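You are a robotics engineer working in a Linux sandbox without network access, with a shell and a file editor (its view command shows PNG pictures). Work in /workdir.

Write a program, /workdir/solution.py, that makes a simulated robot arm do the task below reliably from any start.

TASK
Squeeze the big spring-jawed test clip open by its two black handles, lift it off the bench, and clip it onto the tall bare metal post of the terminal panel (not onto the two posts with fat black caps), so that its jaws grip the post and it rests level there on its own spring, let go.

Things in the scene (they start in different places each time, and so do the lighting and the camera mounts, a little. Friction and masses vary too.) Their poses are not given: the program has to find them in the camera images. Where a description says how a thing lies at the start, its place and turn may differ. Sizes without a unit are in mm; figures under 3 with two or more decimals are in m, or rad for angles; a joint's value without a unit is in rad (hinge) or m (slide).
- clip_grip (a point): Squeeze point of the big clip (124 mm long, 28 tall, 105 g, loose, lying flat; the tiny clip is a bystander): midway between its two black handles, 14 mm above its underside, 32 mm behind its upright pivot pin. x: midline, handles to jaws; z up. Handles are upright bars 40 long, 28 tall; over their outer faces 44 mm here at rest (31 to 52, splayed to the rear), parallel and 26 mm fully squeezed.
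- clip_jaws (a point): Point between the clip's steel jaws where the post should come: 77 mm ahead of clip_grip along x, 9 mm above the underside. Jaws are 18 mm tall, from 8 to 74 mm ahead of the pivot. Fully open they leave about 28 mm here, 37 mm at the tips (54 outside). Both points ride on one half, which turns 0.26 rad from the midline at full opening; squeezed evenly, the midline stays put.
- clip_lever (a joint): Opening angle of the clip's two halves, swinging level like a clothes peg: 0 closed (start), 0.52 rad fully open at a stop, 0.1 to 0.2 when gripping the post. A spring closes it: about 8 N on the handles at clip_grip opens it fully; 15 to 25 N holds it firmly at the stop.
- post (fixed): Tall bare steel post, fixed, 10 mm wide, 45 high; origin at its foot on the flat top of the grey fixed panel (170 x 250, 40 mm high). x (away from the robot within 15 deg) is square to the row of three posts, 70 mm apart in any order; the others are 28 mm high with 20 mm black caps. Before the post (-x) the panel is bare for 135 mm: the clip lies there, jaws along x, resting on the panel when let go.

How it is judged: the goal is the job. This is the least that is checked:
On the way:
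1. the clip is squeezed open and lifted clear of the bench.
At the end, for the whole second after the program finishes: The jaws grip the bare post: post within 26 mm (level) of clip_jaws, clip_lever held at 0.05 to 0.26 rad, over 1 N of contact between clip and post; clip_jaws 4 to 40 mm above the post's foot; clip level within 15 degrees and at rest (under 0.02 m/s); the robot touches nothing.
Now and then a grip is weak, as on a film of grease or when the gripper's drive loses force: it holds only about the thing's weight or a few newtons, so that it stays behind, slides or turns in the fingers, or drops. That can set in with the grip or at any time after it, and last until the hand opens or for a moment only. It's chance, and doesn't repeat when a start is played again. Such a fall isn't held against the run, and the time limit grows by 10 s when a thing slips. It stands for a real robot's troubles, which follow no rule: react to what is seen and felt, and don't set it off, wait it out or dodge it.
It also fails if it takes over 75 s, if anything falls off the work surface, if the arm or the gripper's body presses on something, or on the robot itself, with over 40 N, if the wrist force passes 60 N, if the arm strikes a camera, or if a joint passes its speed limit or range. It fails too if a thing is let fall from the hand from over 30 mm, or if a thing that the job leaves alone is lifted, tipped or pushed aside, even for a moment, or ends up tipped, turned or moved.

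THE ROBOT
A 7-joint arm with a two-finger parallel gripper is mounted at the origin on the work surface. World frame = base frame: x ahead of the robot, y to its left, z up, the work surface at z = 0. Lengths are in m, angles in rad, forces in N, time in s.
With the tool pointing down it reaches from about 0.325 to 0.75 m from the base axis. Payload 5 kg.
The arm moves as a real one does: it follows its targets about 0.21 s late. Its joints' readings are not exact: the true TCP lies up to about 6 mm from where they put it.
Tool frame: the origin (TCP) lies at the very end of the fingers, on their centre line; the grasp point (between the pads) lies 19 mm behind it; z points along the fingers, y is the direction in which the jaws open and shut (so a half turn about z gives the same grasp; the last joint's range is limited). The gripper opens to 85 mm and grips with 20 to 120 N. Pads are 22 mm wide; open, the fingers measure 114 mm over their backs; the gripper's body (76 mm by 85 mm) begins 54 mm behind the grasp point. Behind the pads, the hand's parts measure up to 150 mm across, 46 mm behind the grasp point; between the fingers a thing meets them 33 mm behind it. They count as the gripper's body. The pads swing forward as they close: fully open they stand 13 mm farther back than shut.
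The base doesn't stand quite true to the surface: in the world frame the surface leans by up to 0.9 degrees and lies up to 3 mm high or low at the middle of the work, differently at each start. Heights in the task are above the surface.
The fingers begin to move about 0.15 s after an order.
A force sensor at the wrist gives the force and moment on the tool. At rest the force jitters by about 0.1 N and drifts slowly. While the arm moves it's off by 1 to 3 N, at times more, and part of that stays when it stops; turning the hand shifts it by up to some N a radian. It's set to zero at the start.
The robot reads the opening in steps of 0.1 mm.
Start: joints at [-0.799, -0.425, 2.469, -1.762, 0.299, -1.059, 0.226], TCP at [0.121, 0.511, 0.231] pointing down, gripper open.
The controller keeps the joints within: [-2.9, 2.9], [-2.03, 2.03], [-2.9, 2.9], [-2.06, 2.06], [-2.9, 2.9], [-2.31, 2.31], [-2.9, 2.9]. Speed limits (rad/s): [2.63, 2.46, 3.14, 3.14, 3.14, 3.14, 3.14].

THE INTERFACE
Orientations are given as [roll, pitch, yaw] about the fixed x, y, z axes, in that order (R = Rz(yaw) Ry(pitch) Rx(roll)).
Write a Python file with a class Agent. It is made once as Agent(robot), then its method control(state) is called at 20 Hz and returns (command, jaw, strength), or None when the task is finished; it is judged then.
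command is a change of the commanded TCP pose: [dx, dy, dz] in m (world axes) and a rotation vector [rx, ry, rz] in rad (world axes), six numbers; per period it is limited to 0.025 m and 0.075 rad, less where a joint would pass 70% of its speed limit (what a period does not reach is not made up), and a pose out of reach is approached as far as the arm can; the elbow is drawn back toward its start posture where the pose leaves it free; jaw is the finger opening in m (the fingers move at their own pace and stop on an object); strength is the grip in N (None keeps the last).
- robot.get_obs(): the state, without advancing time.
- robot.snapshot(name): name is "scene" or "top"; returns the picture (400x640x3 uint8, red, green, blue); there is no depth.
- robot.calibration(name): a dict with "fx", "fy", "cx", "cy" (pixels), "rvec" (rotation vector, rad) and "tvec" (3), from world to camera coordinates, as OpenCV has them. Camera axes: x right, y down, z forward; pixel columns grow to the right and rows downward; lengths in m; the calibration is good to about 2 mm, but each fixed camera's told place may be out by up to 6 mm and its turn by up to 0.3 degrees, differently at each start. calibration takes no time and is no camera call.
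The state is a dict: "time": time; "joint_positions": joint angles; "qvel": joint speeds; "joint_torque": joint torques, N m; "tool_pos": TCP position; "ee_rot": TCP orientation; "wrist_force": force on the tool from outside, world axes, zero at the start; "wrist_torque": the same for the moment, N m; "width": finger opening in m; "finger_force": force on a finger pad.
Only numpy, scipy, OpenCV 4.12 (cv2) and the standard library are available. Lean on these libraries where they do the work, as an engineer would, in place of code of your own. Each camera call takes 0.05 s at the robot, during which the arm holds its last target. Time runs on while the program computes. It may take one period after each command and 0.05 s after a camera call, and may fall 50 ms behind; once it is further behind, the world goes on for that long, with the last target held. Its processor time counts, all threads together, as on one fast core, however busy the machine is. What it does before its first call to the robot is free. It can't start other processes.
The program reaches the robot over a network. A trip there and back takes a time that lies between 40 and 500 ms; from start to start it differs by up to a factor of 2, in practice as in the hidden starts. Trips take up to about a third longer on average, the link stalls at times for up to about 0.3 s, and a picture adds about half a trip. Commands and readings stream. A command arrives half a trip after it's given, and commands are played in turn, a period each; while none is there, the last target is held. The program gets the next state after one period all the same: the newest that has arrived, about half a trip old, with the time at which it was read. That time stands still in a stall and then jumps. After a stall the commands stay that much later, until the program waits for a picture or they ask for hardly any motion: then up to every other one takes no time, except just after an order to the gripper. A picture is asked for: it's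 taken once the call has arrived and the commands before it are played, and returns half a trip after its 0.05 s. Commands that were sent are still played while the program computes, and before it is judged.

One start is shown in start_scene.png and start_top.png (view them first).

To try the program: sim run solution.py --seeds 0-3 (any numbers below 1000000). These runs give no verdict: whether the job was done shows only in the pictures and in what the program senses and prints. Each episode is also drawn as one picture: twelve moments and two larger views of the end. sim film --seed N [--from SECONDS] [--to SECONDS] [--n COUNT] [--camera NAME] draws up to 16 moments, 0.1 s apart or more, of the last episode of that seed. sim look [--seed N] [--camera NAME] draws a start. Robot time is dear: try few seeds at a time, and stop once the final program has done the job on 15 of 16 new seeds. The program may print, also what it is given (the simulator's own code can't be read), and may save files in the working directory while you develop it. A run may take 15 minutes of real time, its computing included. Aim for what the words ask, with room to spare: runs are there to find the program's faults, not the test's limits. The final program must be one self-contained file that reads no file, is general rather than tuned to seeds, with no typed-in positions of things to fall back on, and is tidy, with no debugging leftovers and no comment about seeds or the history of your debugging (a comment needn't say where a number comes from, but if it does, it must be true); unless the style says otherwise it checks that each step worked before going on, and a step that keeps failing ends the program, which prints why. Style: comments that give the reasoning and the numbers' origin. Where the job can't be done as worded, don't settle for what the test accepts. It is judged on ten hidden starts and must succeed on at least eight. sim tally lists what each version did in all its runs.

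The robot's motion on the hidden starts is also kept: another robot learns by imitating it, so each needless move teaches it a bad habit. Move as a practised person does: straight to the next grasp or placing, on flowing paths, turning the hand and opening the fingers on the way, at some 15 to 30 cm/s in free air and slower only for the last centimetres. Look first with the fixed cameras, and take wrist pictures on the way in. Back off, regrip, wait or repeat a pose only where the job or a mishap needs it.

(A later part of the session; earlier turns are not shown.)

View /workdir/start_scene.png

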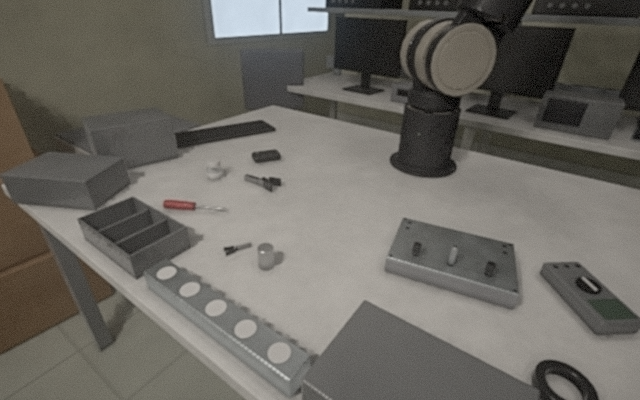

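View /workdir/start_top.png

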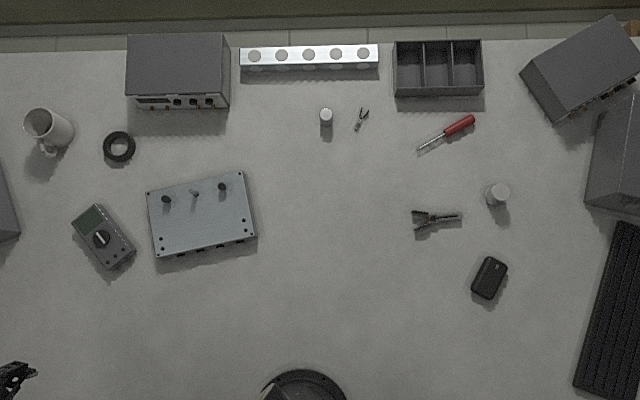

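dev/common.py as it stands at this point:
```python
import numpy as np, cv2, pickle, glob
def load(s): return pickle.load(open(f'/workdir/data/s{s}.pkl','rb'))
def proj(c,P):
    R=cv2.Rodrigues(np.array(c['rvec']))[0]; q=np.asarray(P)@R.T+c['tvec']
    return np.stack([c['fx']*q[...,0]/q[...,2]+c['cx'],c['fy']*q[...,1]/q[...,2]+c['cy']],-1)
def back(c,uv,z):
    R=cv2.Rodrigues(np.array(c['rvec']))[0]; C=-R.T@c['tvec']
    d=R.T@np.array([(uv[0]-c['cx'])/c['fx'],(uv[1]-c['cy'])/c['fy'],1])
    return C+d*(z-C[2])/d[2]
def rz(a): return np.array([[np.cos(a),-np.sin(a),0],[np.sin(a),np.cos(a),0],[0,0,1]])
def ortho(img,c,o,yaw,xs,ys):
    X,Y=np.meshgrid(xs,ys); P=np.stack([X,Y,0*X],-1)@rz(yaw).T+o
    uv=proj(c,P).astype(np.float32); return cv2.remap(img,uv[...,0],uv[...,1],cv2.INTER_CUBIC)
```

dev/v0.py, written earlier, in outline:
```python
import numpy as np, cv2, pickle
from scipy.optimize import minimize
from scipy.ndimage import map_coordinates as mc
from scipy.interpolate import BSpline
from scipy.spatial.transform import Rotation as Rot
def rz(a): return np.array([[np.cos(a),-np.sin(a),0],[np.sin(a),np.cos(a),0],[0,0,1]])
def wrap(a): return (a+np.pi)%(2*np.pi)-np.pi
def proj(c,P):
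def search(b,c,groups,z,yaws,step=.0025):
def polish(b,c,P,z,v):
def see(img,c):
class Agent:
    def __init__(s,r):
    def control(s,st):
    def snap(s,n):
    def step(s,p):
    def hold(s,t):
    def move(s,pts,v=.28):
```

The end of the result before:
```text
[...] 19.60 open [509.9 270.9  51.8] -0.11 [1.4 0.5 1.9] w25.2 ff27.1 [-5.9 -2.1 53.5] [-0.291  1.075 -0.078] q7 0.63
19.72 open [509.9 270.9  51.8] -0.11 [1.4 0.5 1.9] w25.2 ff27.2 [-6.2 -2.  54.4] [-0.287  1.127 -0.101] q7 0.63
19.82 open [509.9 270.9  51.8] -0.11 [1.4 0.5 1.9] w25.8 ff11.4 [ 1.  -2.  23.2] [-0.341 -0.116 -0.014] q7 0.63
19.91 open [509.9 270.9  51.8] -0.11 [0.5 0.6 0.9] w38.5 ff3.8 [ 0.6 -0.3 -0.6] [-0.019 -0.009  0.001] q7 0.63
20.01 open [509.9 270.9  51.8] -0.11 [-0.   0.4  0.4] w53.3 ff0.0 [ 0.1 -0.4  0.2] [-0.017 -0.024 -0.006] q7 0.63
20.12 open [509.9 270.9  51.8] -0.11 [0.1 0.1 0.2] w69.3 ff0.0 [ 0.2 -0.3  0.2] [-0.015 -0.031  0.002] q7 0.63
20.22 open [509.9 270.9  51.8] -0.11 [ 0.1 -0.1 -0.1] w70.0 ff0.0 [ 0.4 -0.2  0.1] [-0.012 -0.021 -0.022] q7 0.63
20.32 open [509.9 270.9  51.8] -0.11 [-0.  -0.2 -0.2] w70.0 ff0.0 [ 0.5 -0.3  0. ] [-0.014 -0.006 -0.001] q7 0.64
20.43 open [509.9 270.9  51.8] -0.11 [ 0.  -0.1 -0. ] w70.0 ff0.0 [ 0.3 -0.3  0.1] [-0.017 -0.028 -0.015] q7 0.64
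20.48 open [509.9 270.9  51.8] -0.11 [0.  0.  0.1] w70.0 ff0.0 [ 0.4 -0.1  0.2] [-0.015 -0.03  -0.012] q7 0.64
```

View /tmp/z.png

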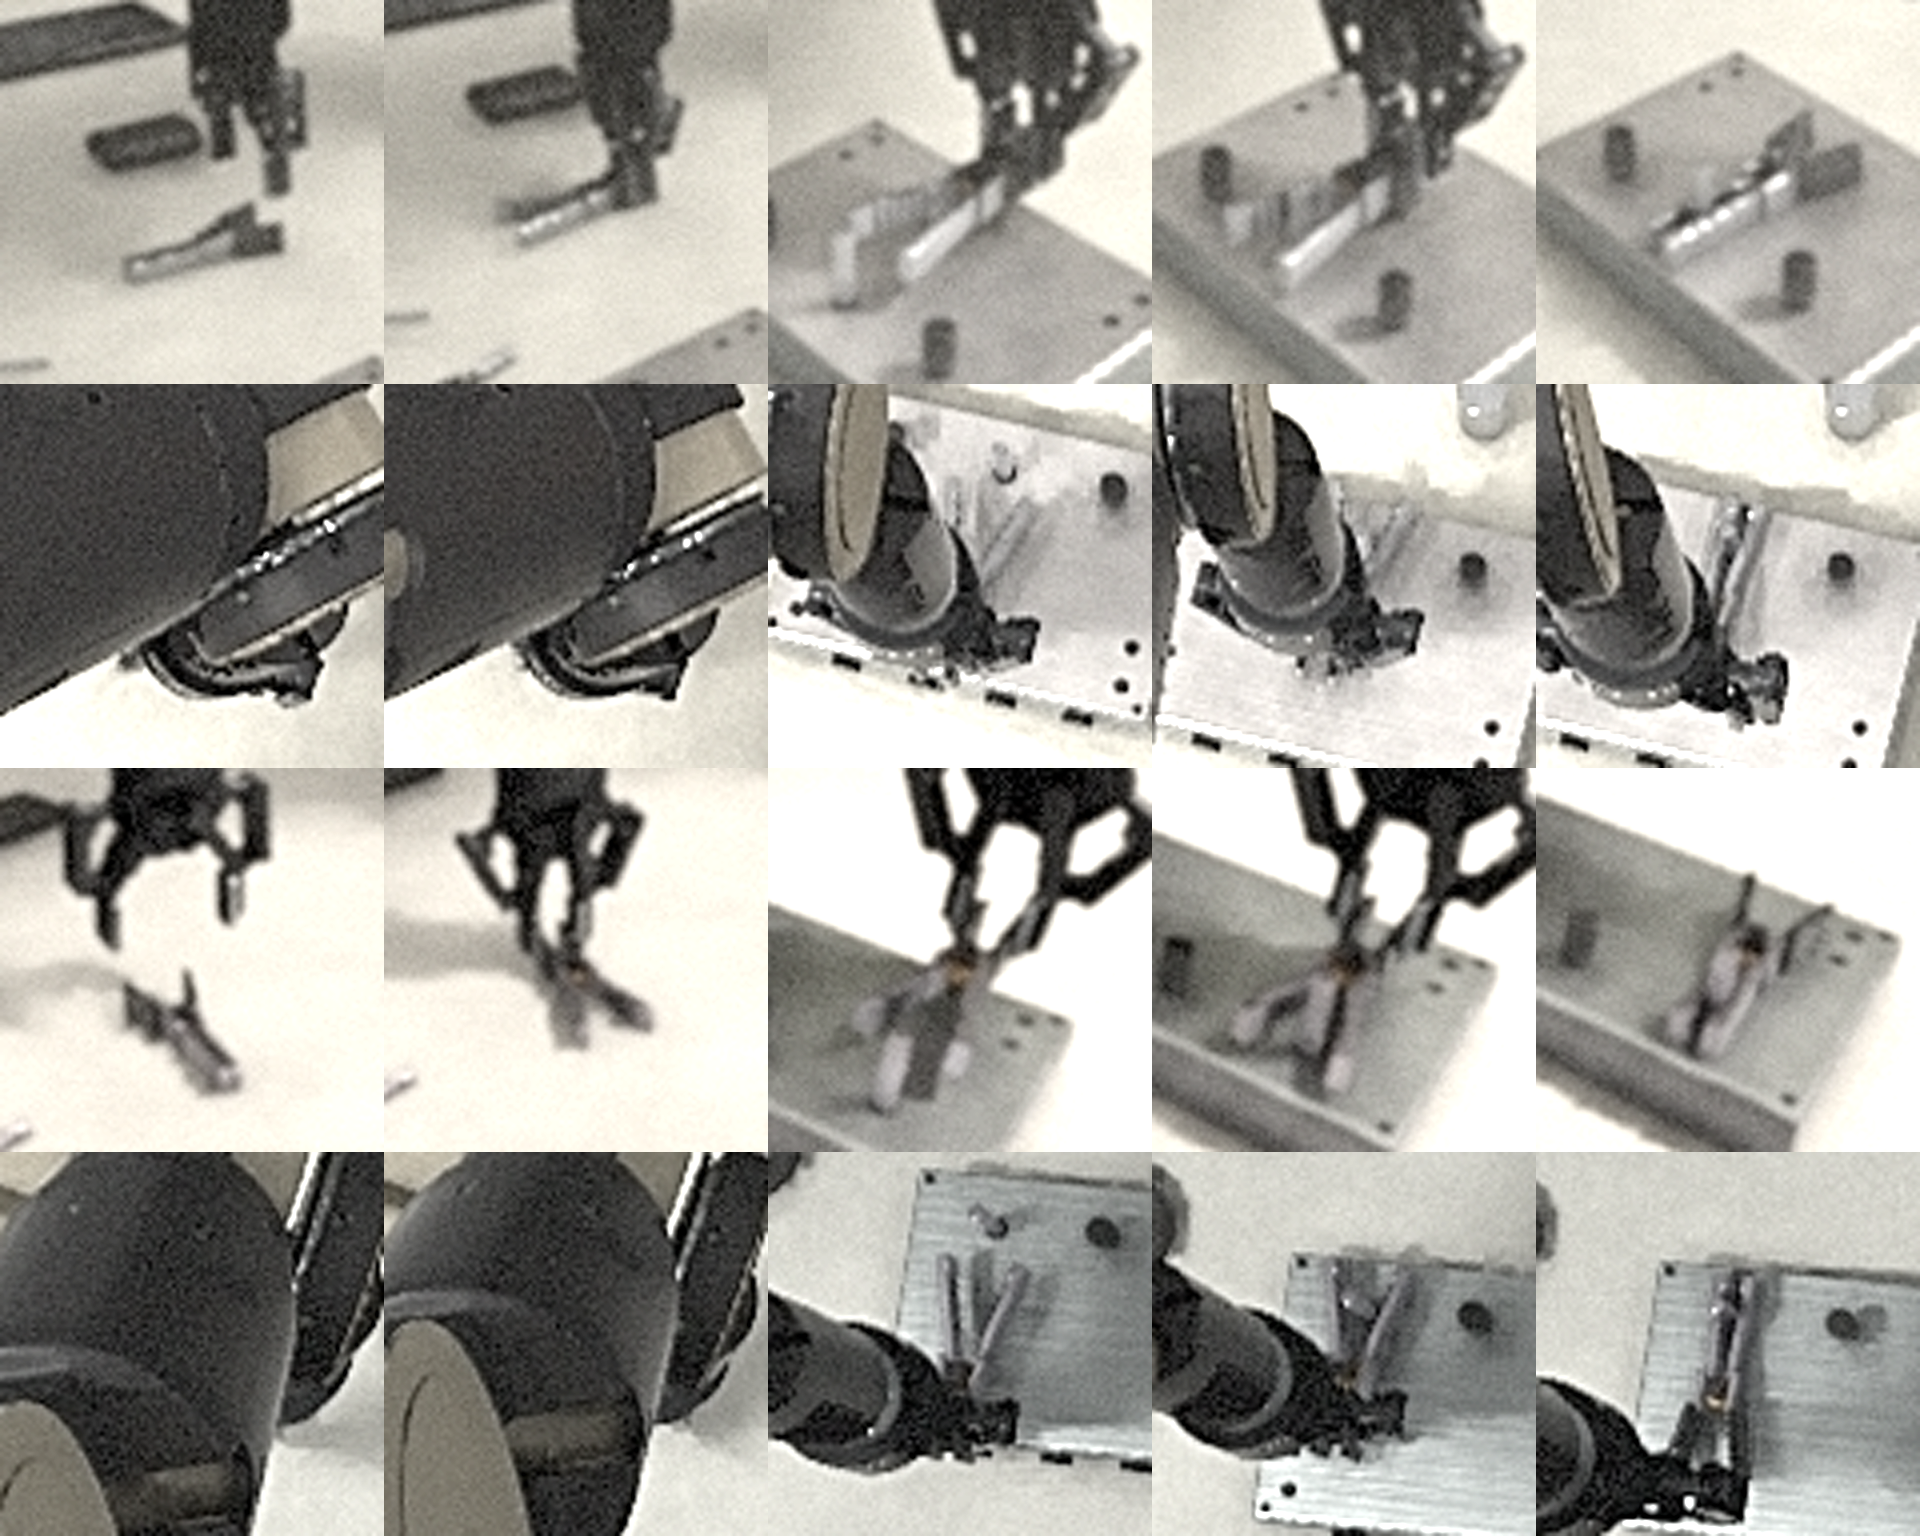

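```bash
cd /workdir/dev; python3 - <<'E'
from common import *
rows=[]
def crop(d,n,P,w,h,k,pts):
    c=d[n+'_cal'];u,v=proj(c,P).astype(int);v=min(v,400-h)
    im=cv2.convertScaleAbs(cv2.resize(d[n][v-h:v+h,u-w:u+w,::-1],None,fx=k,fy=k,interpolation=cv2.INTER_CUBIC),alpha=1.6)
    for q in (proj(c,pts)-[u-w,v-h]+.5)*k-.5: cv2.circle(im,tuple(np.rint(q).astype(int)),1,(0,0,255),-1)
    return im
a=np.linspace(0,6.28,40)
circ=lambda r,z:np.c_[r*np.cos(a),r*np.sin(a),0*a+z]
for s in (0,1,4,8):
    d=load(s);pts=np.vstack([circ(.11,0),circ(.08,.1)])
    rows.append(np.hstack([crop(d,'top',[.05,0,0],70,40,5,pts),crop(d,'scene',[0,0,.05],60,40,5,pts),crop(d,'scene',{0:[.71,.01,.05],1:[.52,.26,.05],4:[.59,.07,.05],8:[.65,.06,.05]}[s],50,40,5,pts)]))
cv2.imwrite('/tmp/z.png',np.vstack(rows))
E
```

View /tmp/z.png

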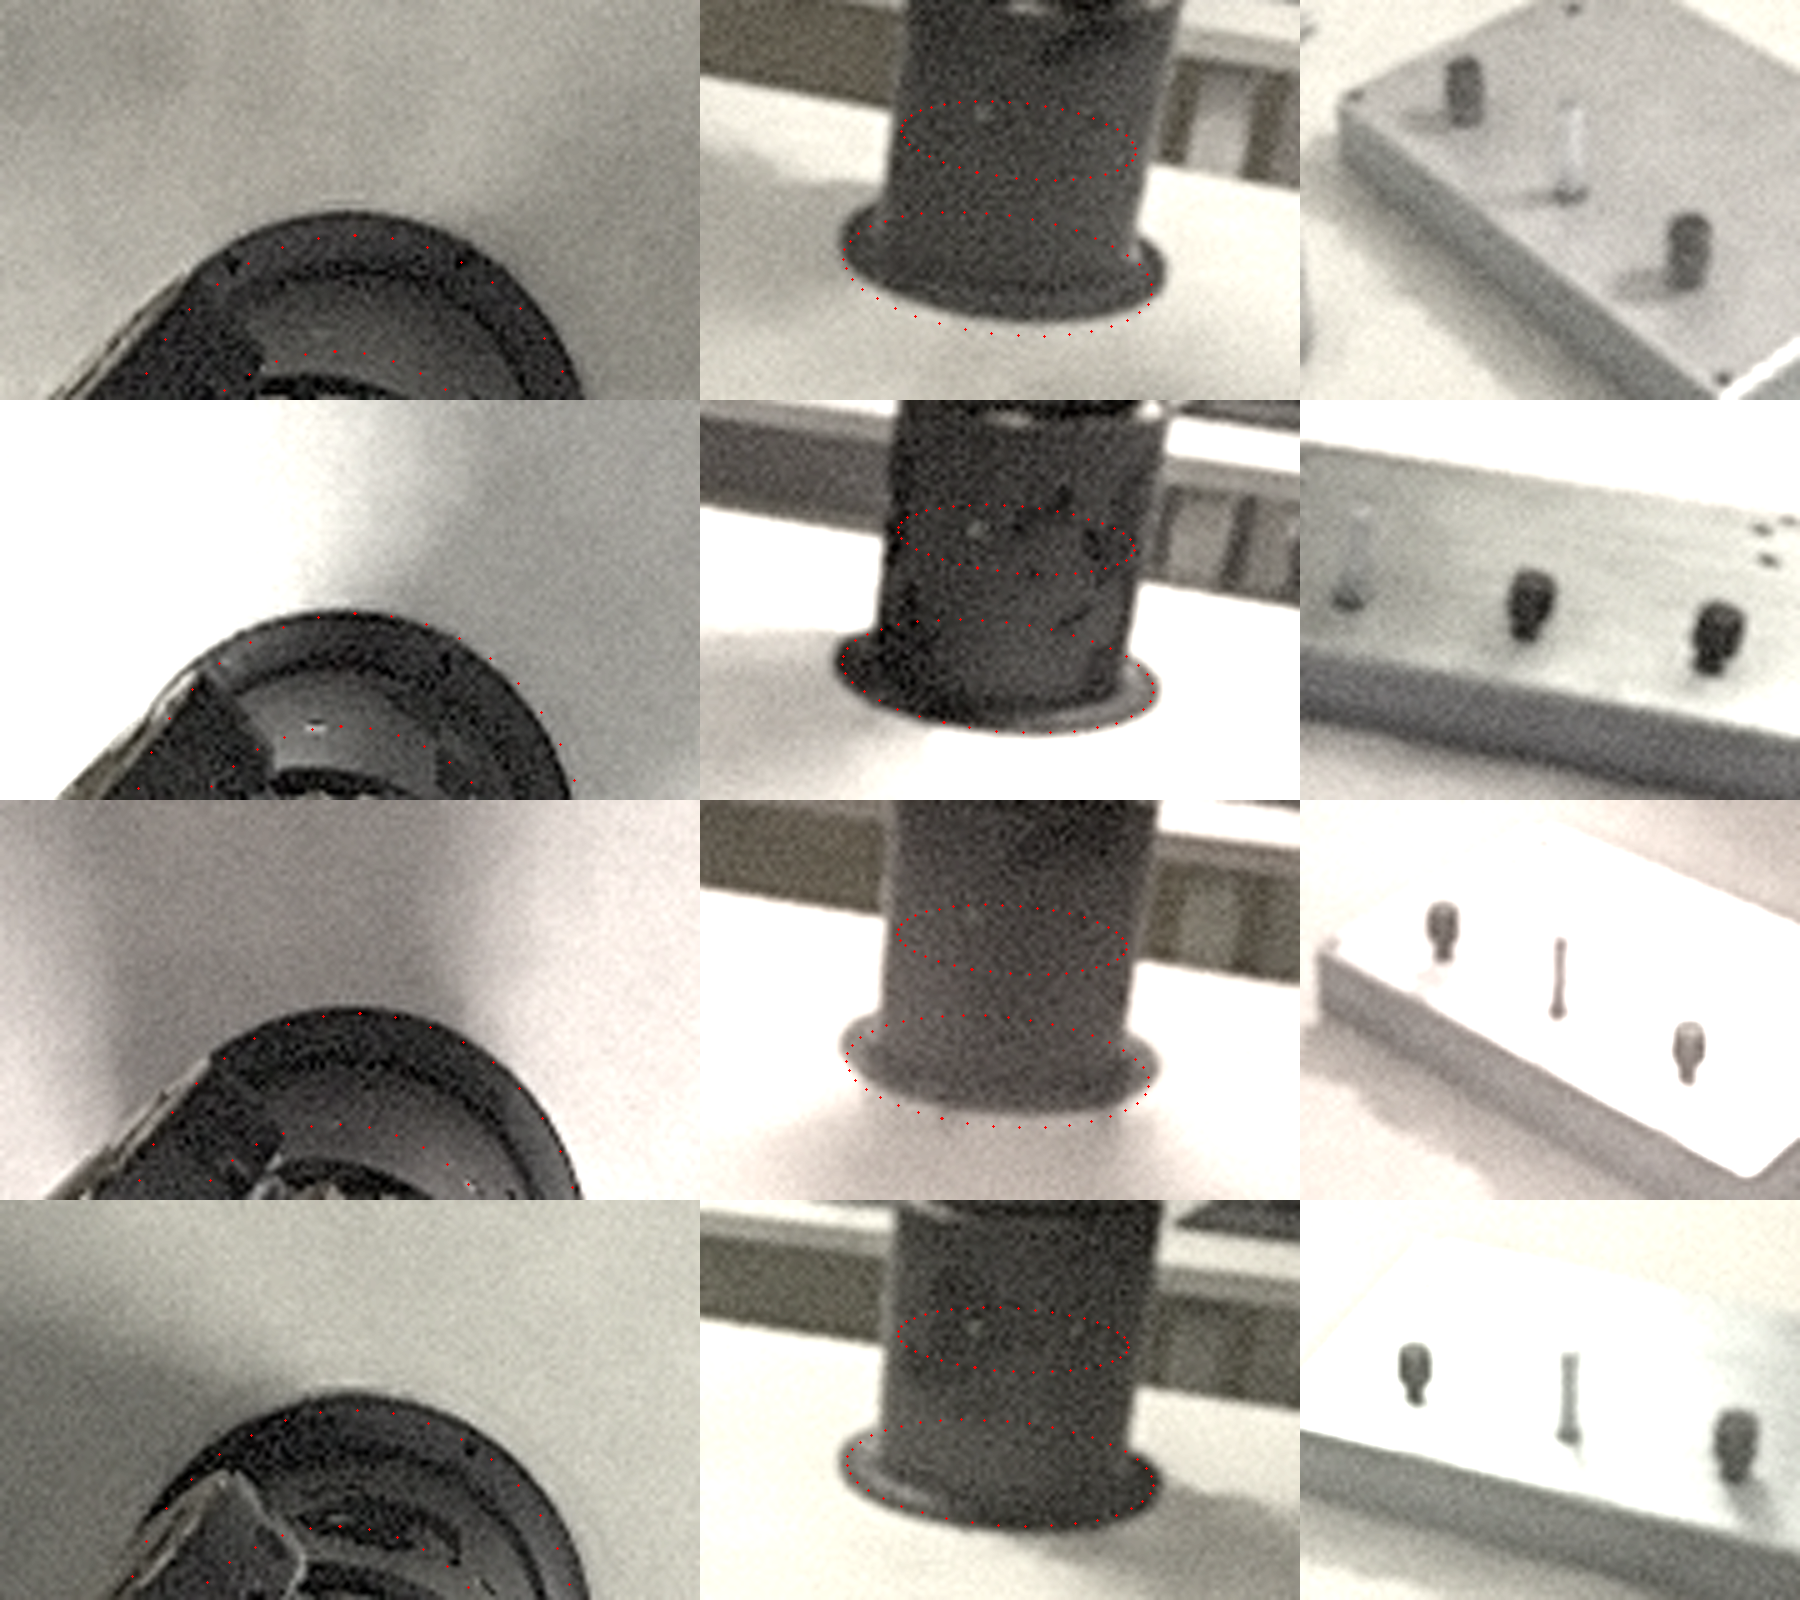

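```bash
cd /workdir/dev; cat > m3.py <<'E'
from common import *
from v0 import see,DOTS,mc,minimize
import io,contextlib
np.set_printoptions(precision=2,suppress=True,linewidth=200)
for s in range(12):
    d=load(s);o=[]
    for n,a in (('top',np.radians(np.linspace(-70,30,40))),('scene',np.radians(np.linspace(-80,110,40)))):
        g=cv2.GaussianBlur(d[n].astype(np.float32).mean(2),(0,0),.7);c=d[n+'_cal']
        u=np.c_[np.cos(a),np.sin(a),0*a]
        def f(v):
            p=proj(c,u*v[2]/1e3);t=np.gradient(p,axis=0);nn=np.c_[t[:,1],-t[:,0]];nn/=np.linalg.norm(nn,axis=1)[:,None]
            nn*=np.sign((nn*(p-proj(c,[0,0,0]))).sum(1))[:,None]
            return -(mc(g,(p+v[:2]+nn).T[::-1],order=1)-mc(g,(p+v[:2]-nn).T[::-1],order=1)).mean()
        b=min(([i,j,112] for i in range(-7,8) for j in range(-7,8)),key=f)
        r=minimize(f,b,method='Nelder-Mead',options=dict(initial_simplex=np.array(b)+np.vstack([np.zeros(3),np.eye(3)])));o+=[r.x,round(r.fun)]
    print(s,*o)
E
python3 m3.py
python3 - <<'E'
from common import *
import itertools
def box(c,h,R=np.eye(3)): return np.array(list(itertools.product(*[(-a,a) for a in h])))@R.T+c
def link(a,b,hx,r):
    t=np.linspace(0,6.28,8,endpoint=False)
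    return np.array([[x,p[0]+r*np.cos(k),p[1]+r*np.sin(k)] for x in(-hx,hx) for p in(a,b) for k in t])
F=[link((16.7,4),(16.7,34),11,4),link((25,30),(25,45),11,6),link((22,46),(38.2,51),13,6),link((38.2,51),(59,93.7),11,5),link((59,93.7),(30.6,107.7),6,6),link((20.2,44.6),(13.2,101.7),19,6)]
t=np.linspace(0,6.28,16)
parts=F+[f*[1,-1,1] for f in F]+[np.array([[37*np.cos(k),40*np.sin(k),z] for k in t for z in(100,160)])]
o=[]
for f in ('-0.09117','-0.08382'):
    d=pickle.load(open(f'../data/v0_{f}.pkl','rb'))
    for n,tag,im,st,p in d['pics']:
        if n=='scene' and tag in('pre','close'):
            c=d['cal'][n];u,v=proj(c,p[:3]+[0,0,.06]).astype(int);k=6
            I=cv2.convertScaleAbs(cv2.resize(im[v-50:v+50,u-40:u+40,::-1],None,fx=k,fy=k,interpolation=cv2.INTER_CUBIC),alpha=1.8);J=I.copy()
            for P in parts:
                q=(proj(c,P/1e3@rz(p[3]).T+st['tool_pos'])-[u-40,v-50]+.5)*k
                cv2.polylines(J,[cv2.convexHull(q.astype(np.int32))],True,(0,0,255))
            o.append(np.vstack([I,J]))
cv2.imwrite('/tmp/z.png',np.hstack(o))
E
```

View /tmp/z.png

```text
0 [ -1.48  -0.99 118.69] -45 [  0.75  -3.48 116.46] -48
1 [ -3.8    1.87 116.81] -61 [ -0.4    0.06 115.2 ] -70
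2 [ -0.67  -1.26 119.84] -49 [  0.95   1.41 114.58] -64
3 [  1.46   0.08 117.18] -42 [ -0.62   2.57 114.43] -59
4 [ -0.96   1.42 116.62] -59 [  0.13  -3.24 115.9 ] -43
5 [ -0.97  -0.24 116.34] -42 [ -0.9   -1.32 115.79] -56
6 [  0.84   2.71 119.66] -47 [ -0.58  -1.65 115.37] -50
7 [  1.23   0.24 116.56] -48 [  1.2   -0.92 116.94] -39
8 [  0.78  -0.83 115.6 ] -55 [ -0.08   0.64 116.74] -48
9 [ -1.69  -2.64 117.59] -39 [  0.69  -0.53 115.65] -44
10 [ -1.03   0.81 118.69] -48 [  1.19  -1.08 116.65] -56
11 [  1.52   0.78 112.52] -50 [ -0.92   0.27 116.08] -48
```

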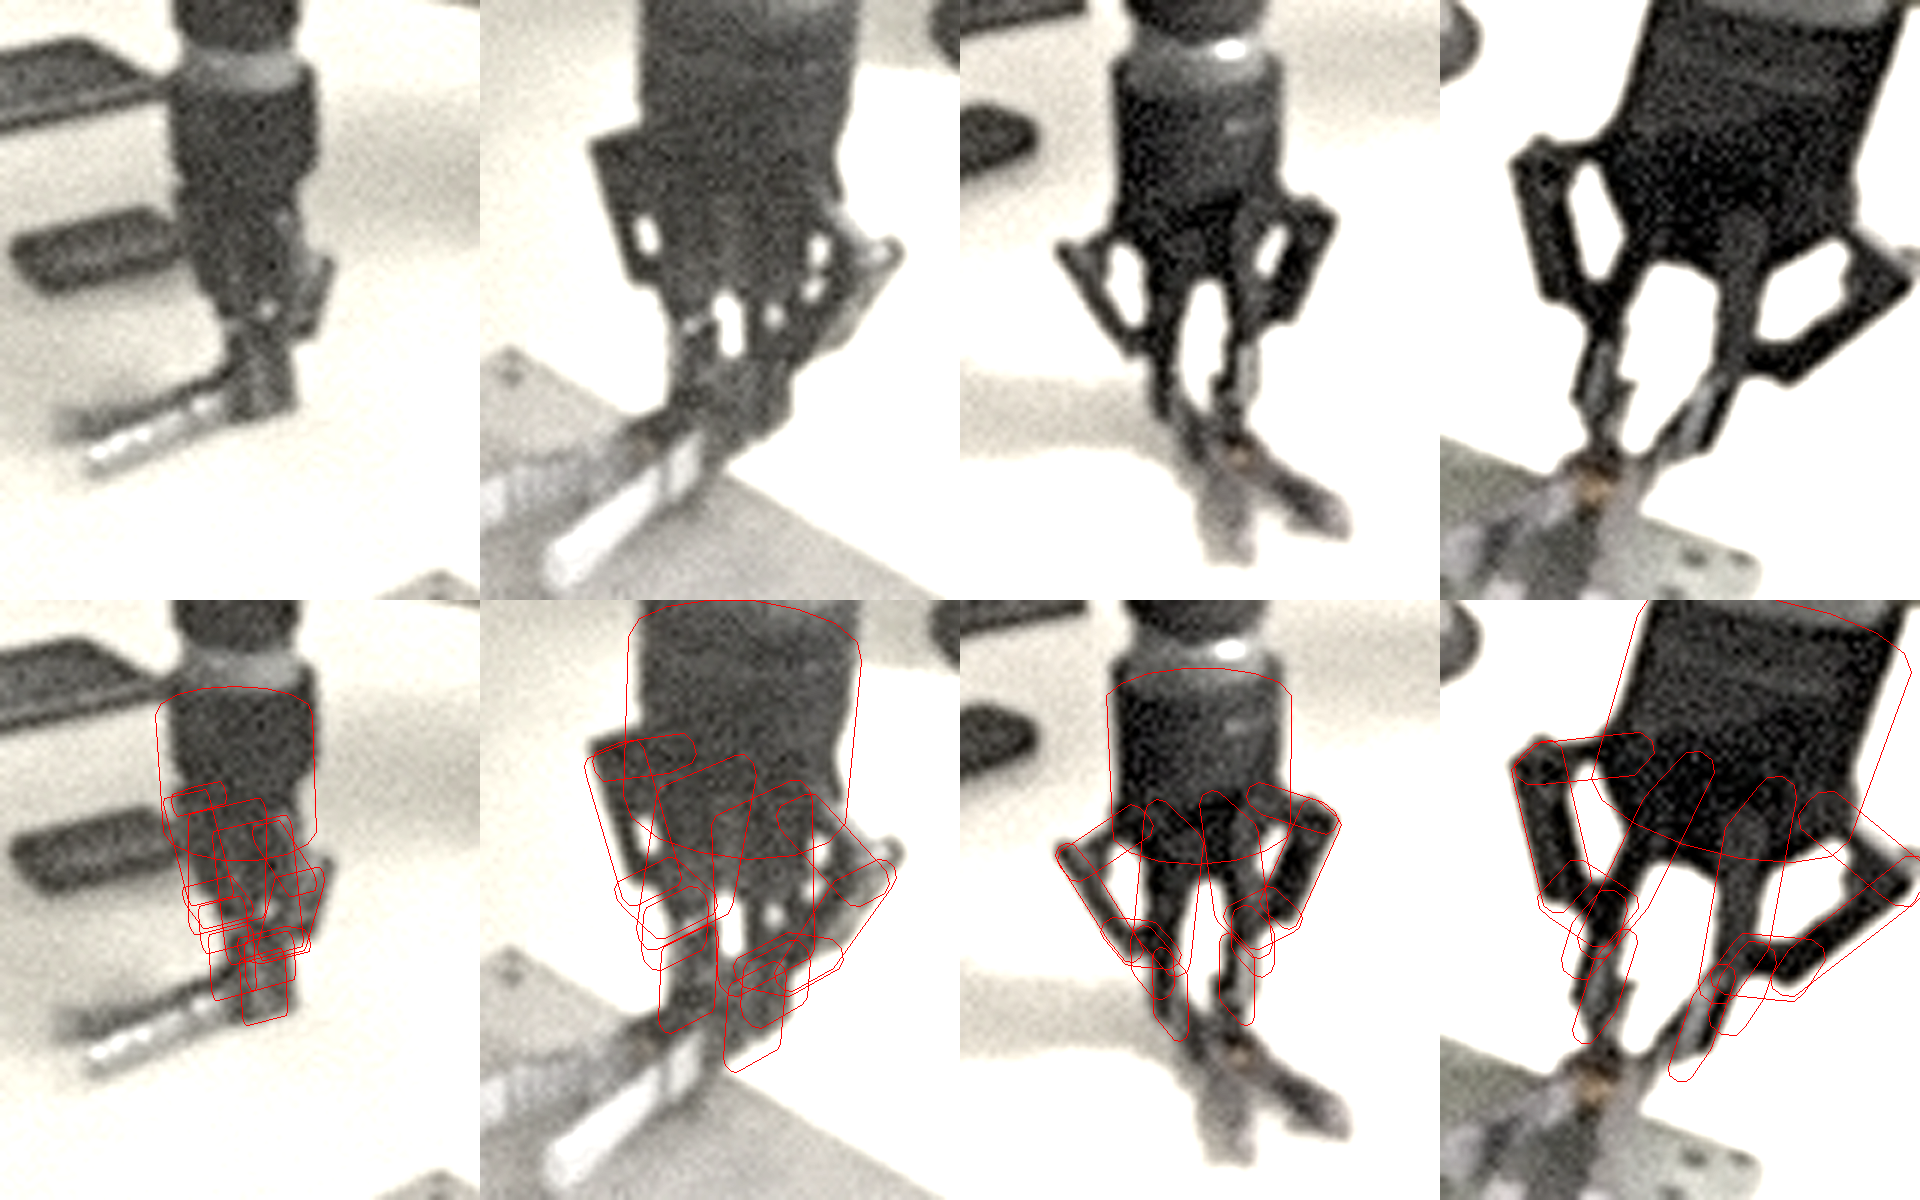

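```bash
cd /workdir/dev; cat > kin.py <<'E'
from common import *
from scipy.optimize import least_squares
from scipy.spatial.transform import Rotation as Rot
import itertools
np.set_printoptions(precision=3,suppress=True,linewidth=200)
logs=[pickle.load(open(f,'rb'))['log'] for f in sorted(glob.glob('../data/v0_*'))]
S=[l[0] for L in logs for l in L[::5]]
Q=np.array([s['joint_positions'] for s in S]);P=np.array([s['tool_pos'] for s in S]);R=Rot.from_euler('xyz',[s['ee_rot'] for s in S])
best=[]
for sg in itertools.product((1,-1),repeat=7):
    ax=np.array([[0,0,1],[0,1,0]]*4)[:7]*np.array(sg)[:,None]
    r=Rot.identity(len(Q))
    for i in range(7): r=r*Rot.from_rotvec(Q[:,i:i+1]*ax[i])
    e=r.inv()*R; best.append(((e*e.mean().inv()).magnitude().mean(),sg,e.mean().as_rotvec()))
best.sort(key=lambda b:b[0]);print(best[:4])
for b in best[:2]:
    ax=np.array([[0,0,1],[0,1,0]]*4)[:7]*np.array(b[1])[:,None]
    r=Rot.identity(len(Q));A=[r.as_matrix()[:,:,2:]]
    for i in range(7): r=r*Rot.from_rotvec(Q[:,i:i+1]*ax[i]);A.append(r.as_matrix()[:,:,([0,1,2] if i%2==0 else [0,2])])
    A=np.concatenate(A,2).reshape(-1,sum(a.shape[2] for a in A));x=np.linalg.lstsq(A,P.ravel(),rcond=1e-5)[0];print(x,np.abs(A@x-P.ravel()).max())
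for L in logs:
    for l in L[:260:10]: print(l[3],l[0]['tool_pos'],l[0]['ee_rot'][2].round(2),l[0]['joint_positions'])
E
python3 kin.py
```

```text
[(np.float64(3.5340669721117915e-16), (1, 1, 1, -1, 1, -1, 1), array([-0.   ,  0.   , -3.141])), (np.float64(0.005101895464038206), (1, -1, 1, 1, 1, 1, 1), array([ 0.003, -0.001, -3.141])), (np.float64(0.3970345798915038), (1, 1, 1, 1, -1, -1, -1), array([-3.092,  0.27 ,  0.395])), (np.float64(0.3984009852171306), (1, -1, 1, -1, -1, 1, -1), array([ 3.092, -0.27 ,  0.398]))]
[ 0.181 -0.     0.111  0.181  0.     0.211  0.    -0.096  0.211  0.     0.17   0.    -0.069  0.17   0.     0.186  0.    -0.     0.186] 1.1102230246251565e-15
[ 0.023 -0.409  0.158  0.023  0.332 -0.071 -0.093 -0.034 -0.071 -0.019  0.027  0.306 -0.085  0.027 -0.545 -0.13  -0.009 -0.    -0.13 ] 0.05308044117841715
reach [0.121 0.511 0.231] 1.34 [-0.799 -0.425  2.47  -1.762  0.299 -1.059  0.226]
reach [0.121 0.51  0.231] 1.34 [-0.799 -0.425  2.469 -1.763  0.299 -1.058  0.225]
reach [0.187 0.456 0.226] 1.31 [-0.853 -0.329  2.427 -1.901  0.255 -1.002  0.15 ]
reach [0.283 0.36  0.215] 1.27 [-0.975 -0.236  2.305 -2.049  0.237 -0.937 -0.068]
reach [0.372 0.25  0.202] 1.22 [-1.199 -0.426  2.08  -2.058  0.467 -0.92  -0.597]
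reach [0.438 0.126 0.188] 1.17 [-1.588 -0.444  2.177 -2.052  0.477 -0.883 -0.853]
reach [ 0.477 -0.001  0.172] 1.13 [-2.003 -0.478  2.335 -1.997  0.461 -0.852 -1.055]
reach [ 0.498 -0.133  0.144] 1.09 [-2.426 -0.585  2.488 -1.883  0.473 -0.828 -1.277]
reach [ 0.505 -0.199  0.05 ] 1.08 [-2.703 -0.793  2.674 -1.804  0.54  -0.674 -1.416]
reach [ 0.505 -0.199  0.049] 1.08 [-2.705 -0.794  2.677 -1.804  0.54  -0.671 -1.415]
close [ 0.504 -0.199  0.021] 1.08 [-2.731 -0.845  2.718 -1.802  0.558 -0.619 -1.427]
close [ 0.505 -0.199  0.01 ] 1.08 [-2.742 -0.866  2.736 -1.799  0.566 -0.594 -1.432]
close [ 0.505 -0.199  0.009] 1.08 [-2.743 -0.866  2.737 -1.799  0.566 -0.594 -1.432]
close [ 0.505 -0.199  0.009] 1.08 [-2.743 -0.866  2.737 -1.799  0.566 -0.593 -1.432]
carry [ 0.505 -0.199  0.009] 1.08 [-2.743 -0.866  2.737 -1.799  0.565 -0.593 -1.431]
carry [ 0.504 -0.199  0.012] 1.07 [-2.741 -0.86   2.733 -1.799  0.561 -0.602 -1.428]
carry [ 0.505 -0.176  0.103] 1.0 [-2.589 -0.687  2.578 -1.836  0.517 -0.758 -1.293]
carry [ 0.491 -0.04   0.126] 0.68 [-2.171 -0.65   2.371 -1.955  0.64  -0.79  -0.852]
carry [0.477 0.092 0.126] 0.35 [-1.848 -0.746  2.225 -1.955  0.804 -0.852 -0.422]
pre [0.463 0.229 0.108] 0.01 [-1.638 -0.92   2.161 -1.837  0.958 -0.941  0.06 ]
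in [0.457 0.276 0.072] -0.11 [-1.617 -0.981  2.248 -1.785  0.983 -0.893  0.273]
in [0.457 0.276 0.07 ] -0.11 [-1.633 -0.941  2.315 -1.791  0.914 -0.847  0.339]
in [0.473 0.275 0.069] -0.11 [-1.685 -0.922  2.37  -1.754  0.848 -0.834  0.386]
in [0.497 0.273 0.066] -0.11 [-1.76  -0.918  2.435 -1.689  0.77  -0.833  0.437]
in [0.509 0.271 0.065] -0.11 [-1.805 -0.91   2.485 -1.654  0.711 -0.832  0.479]
down [0.51  0.271 0.064] -0.11 [-1.823 -0.888  2.53  -1.658  0.658 -0.813  0.524]
reach [0.121 0.511 0.231] 1.34 [-0.799 -0.425  2.47  -1.762  0.299 -1.059  0.226]
reach [0.121 0.511 0.231] 1.34 [-0.799 -0.425  2.47  -1.762  0.299 -1.059  0.226]
reach [0.173 0.468 0.227] 1.2 [-0.819 -0.36   2.397 -1.875  0.287 -1.013  0.26 ]
reach [0.263 0.374 0.217] 0.92 [-0.871 -0.285  2.203 -2.04   0.3   -0.946  0.251]
reach [0.347 0.257 0.204] 0.62 [-1.122 -0.586  1.901 -2.058  0.674 -0.99  -0.19 ]
reach [0.402 0.132 0.192] 0.33 [-1.494 -0.792  1.798 -2.058  0.904 -1.077 -0.477]
reach [ 0.426 -0.007  0.176] 0.06 [-1.866 -0.852  1.821 -2.058  0.973 -1.078 -0.594]
reach [ 0.426 -0.141  0.158] -0.17 [-2.233 -0.852  1.927 -2.014  0.974 -1.024 -0.63 ]
reach [ 0.418 -0.268  0.106] -0.38 [-2.626 -0.943  2.104 -1.9    1.03  -0.949 -0.656]
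reach [ 0.417 -0.282  0.05 ] -0.4 [-2.721 -1.01   2.244 -1.887  1.095 -0.841 -0.682]
reach [ 0.418 -0.282  0.043] -0.4 [-2.731 -1.013  2.269 -1.887  1.099 -0.819 -0.683]
close [ 0.416 -0.283  0.012] -0.4 [-2.762 -1.055  2.332 -1.883  1.142 -0.764 -0.708]
close [ 0.417 -0.282  0.009] -0.4 [-2.765 -1.057  2.339 -1.882  1.147 -0.757 -0.711]
close [ 0.417 -0.282  0.009] -0.4 [-2.765 -1.058  2.339 -1.881  1.147 -0.757 -0.711]
close [ 0.417 -0.282  0.009] -0.4 [-2.765 -1.058  2.339 -1.881  1.147 -0.757 -0.711]
carry [ 0.417 -0.282  0.009] -0.4 [-2.765 -1.058  2.339 -1.881  1.147 -0.757 -0.711]
carry [ 0.416 -0.283  0.046] -0.4 [-2.728 -1.009  2.262 -1.886  1.086 -0.825 -0.672]
carry [ 0.457 -0.208  0.122] -0.37 [-2.483 -0.911  2.094 -1.877  0.983 -0.973 -0.487]
carry [ 0.52  -0.084  0.126] -0.31 [-2.255 -0.943  2.096 -1.788  0.967 -1.018 -0.246]
pre [0.572 0.021 0.102] -0.26 [-2.164 -0.996  2.205 -1.639  0.93  -1.005 -0.022]
in [0.582 0.043 0.07 ] -0.25 [-2.195 -0.975  2.374 -1.616  0.822 -0.902  0.11 ]
in [0.583 0.042 0.07 ] -0.25 [-2.205 -0.963  2.398 -1.613  0.794 -0.893  0.132]
in [0.603 0.037 0.068] -0.25 [-2.264 -0.965  2.457 -1.543  0.725 -0.901  0.189]
in [0.626 0.031 0.066] -0.25 [-2.326 -0.98   2.512 -1.457  0.66  -0.923  0.239]
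down [0.634 0.03  0.065] -0.25 [-2.366 -0.963  2.582 -1.429  0.581 -0.917  0.3  ]
down [0.634 0.03  0.064] -0.25 [-2.371 -0.96   2.594 -1.43   0.57  -0.912  0.308]
```

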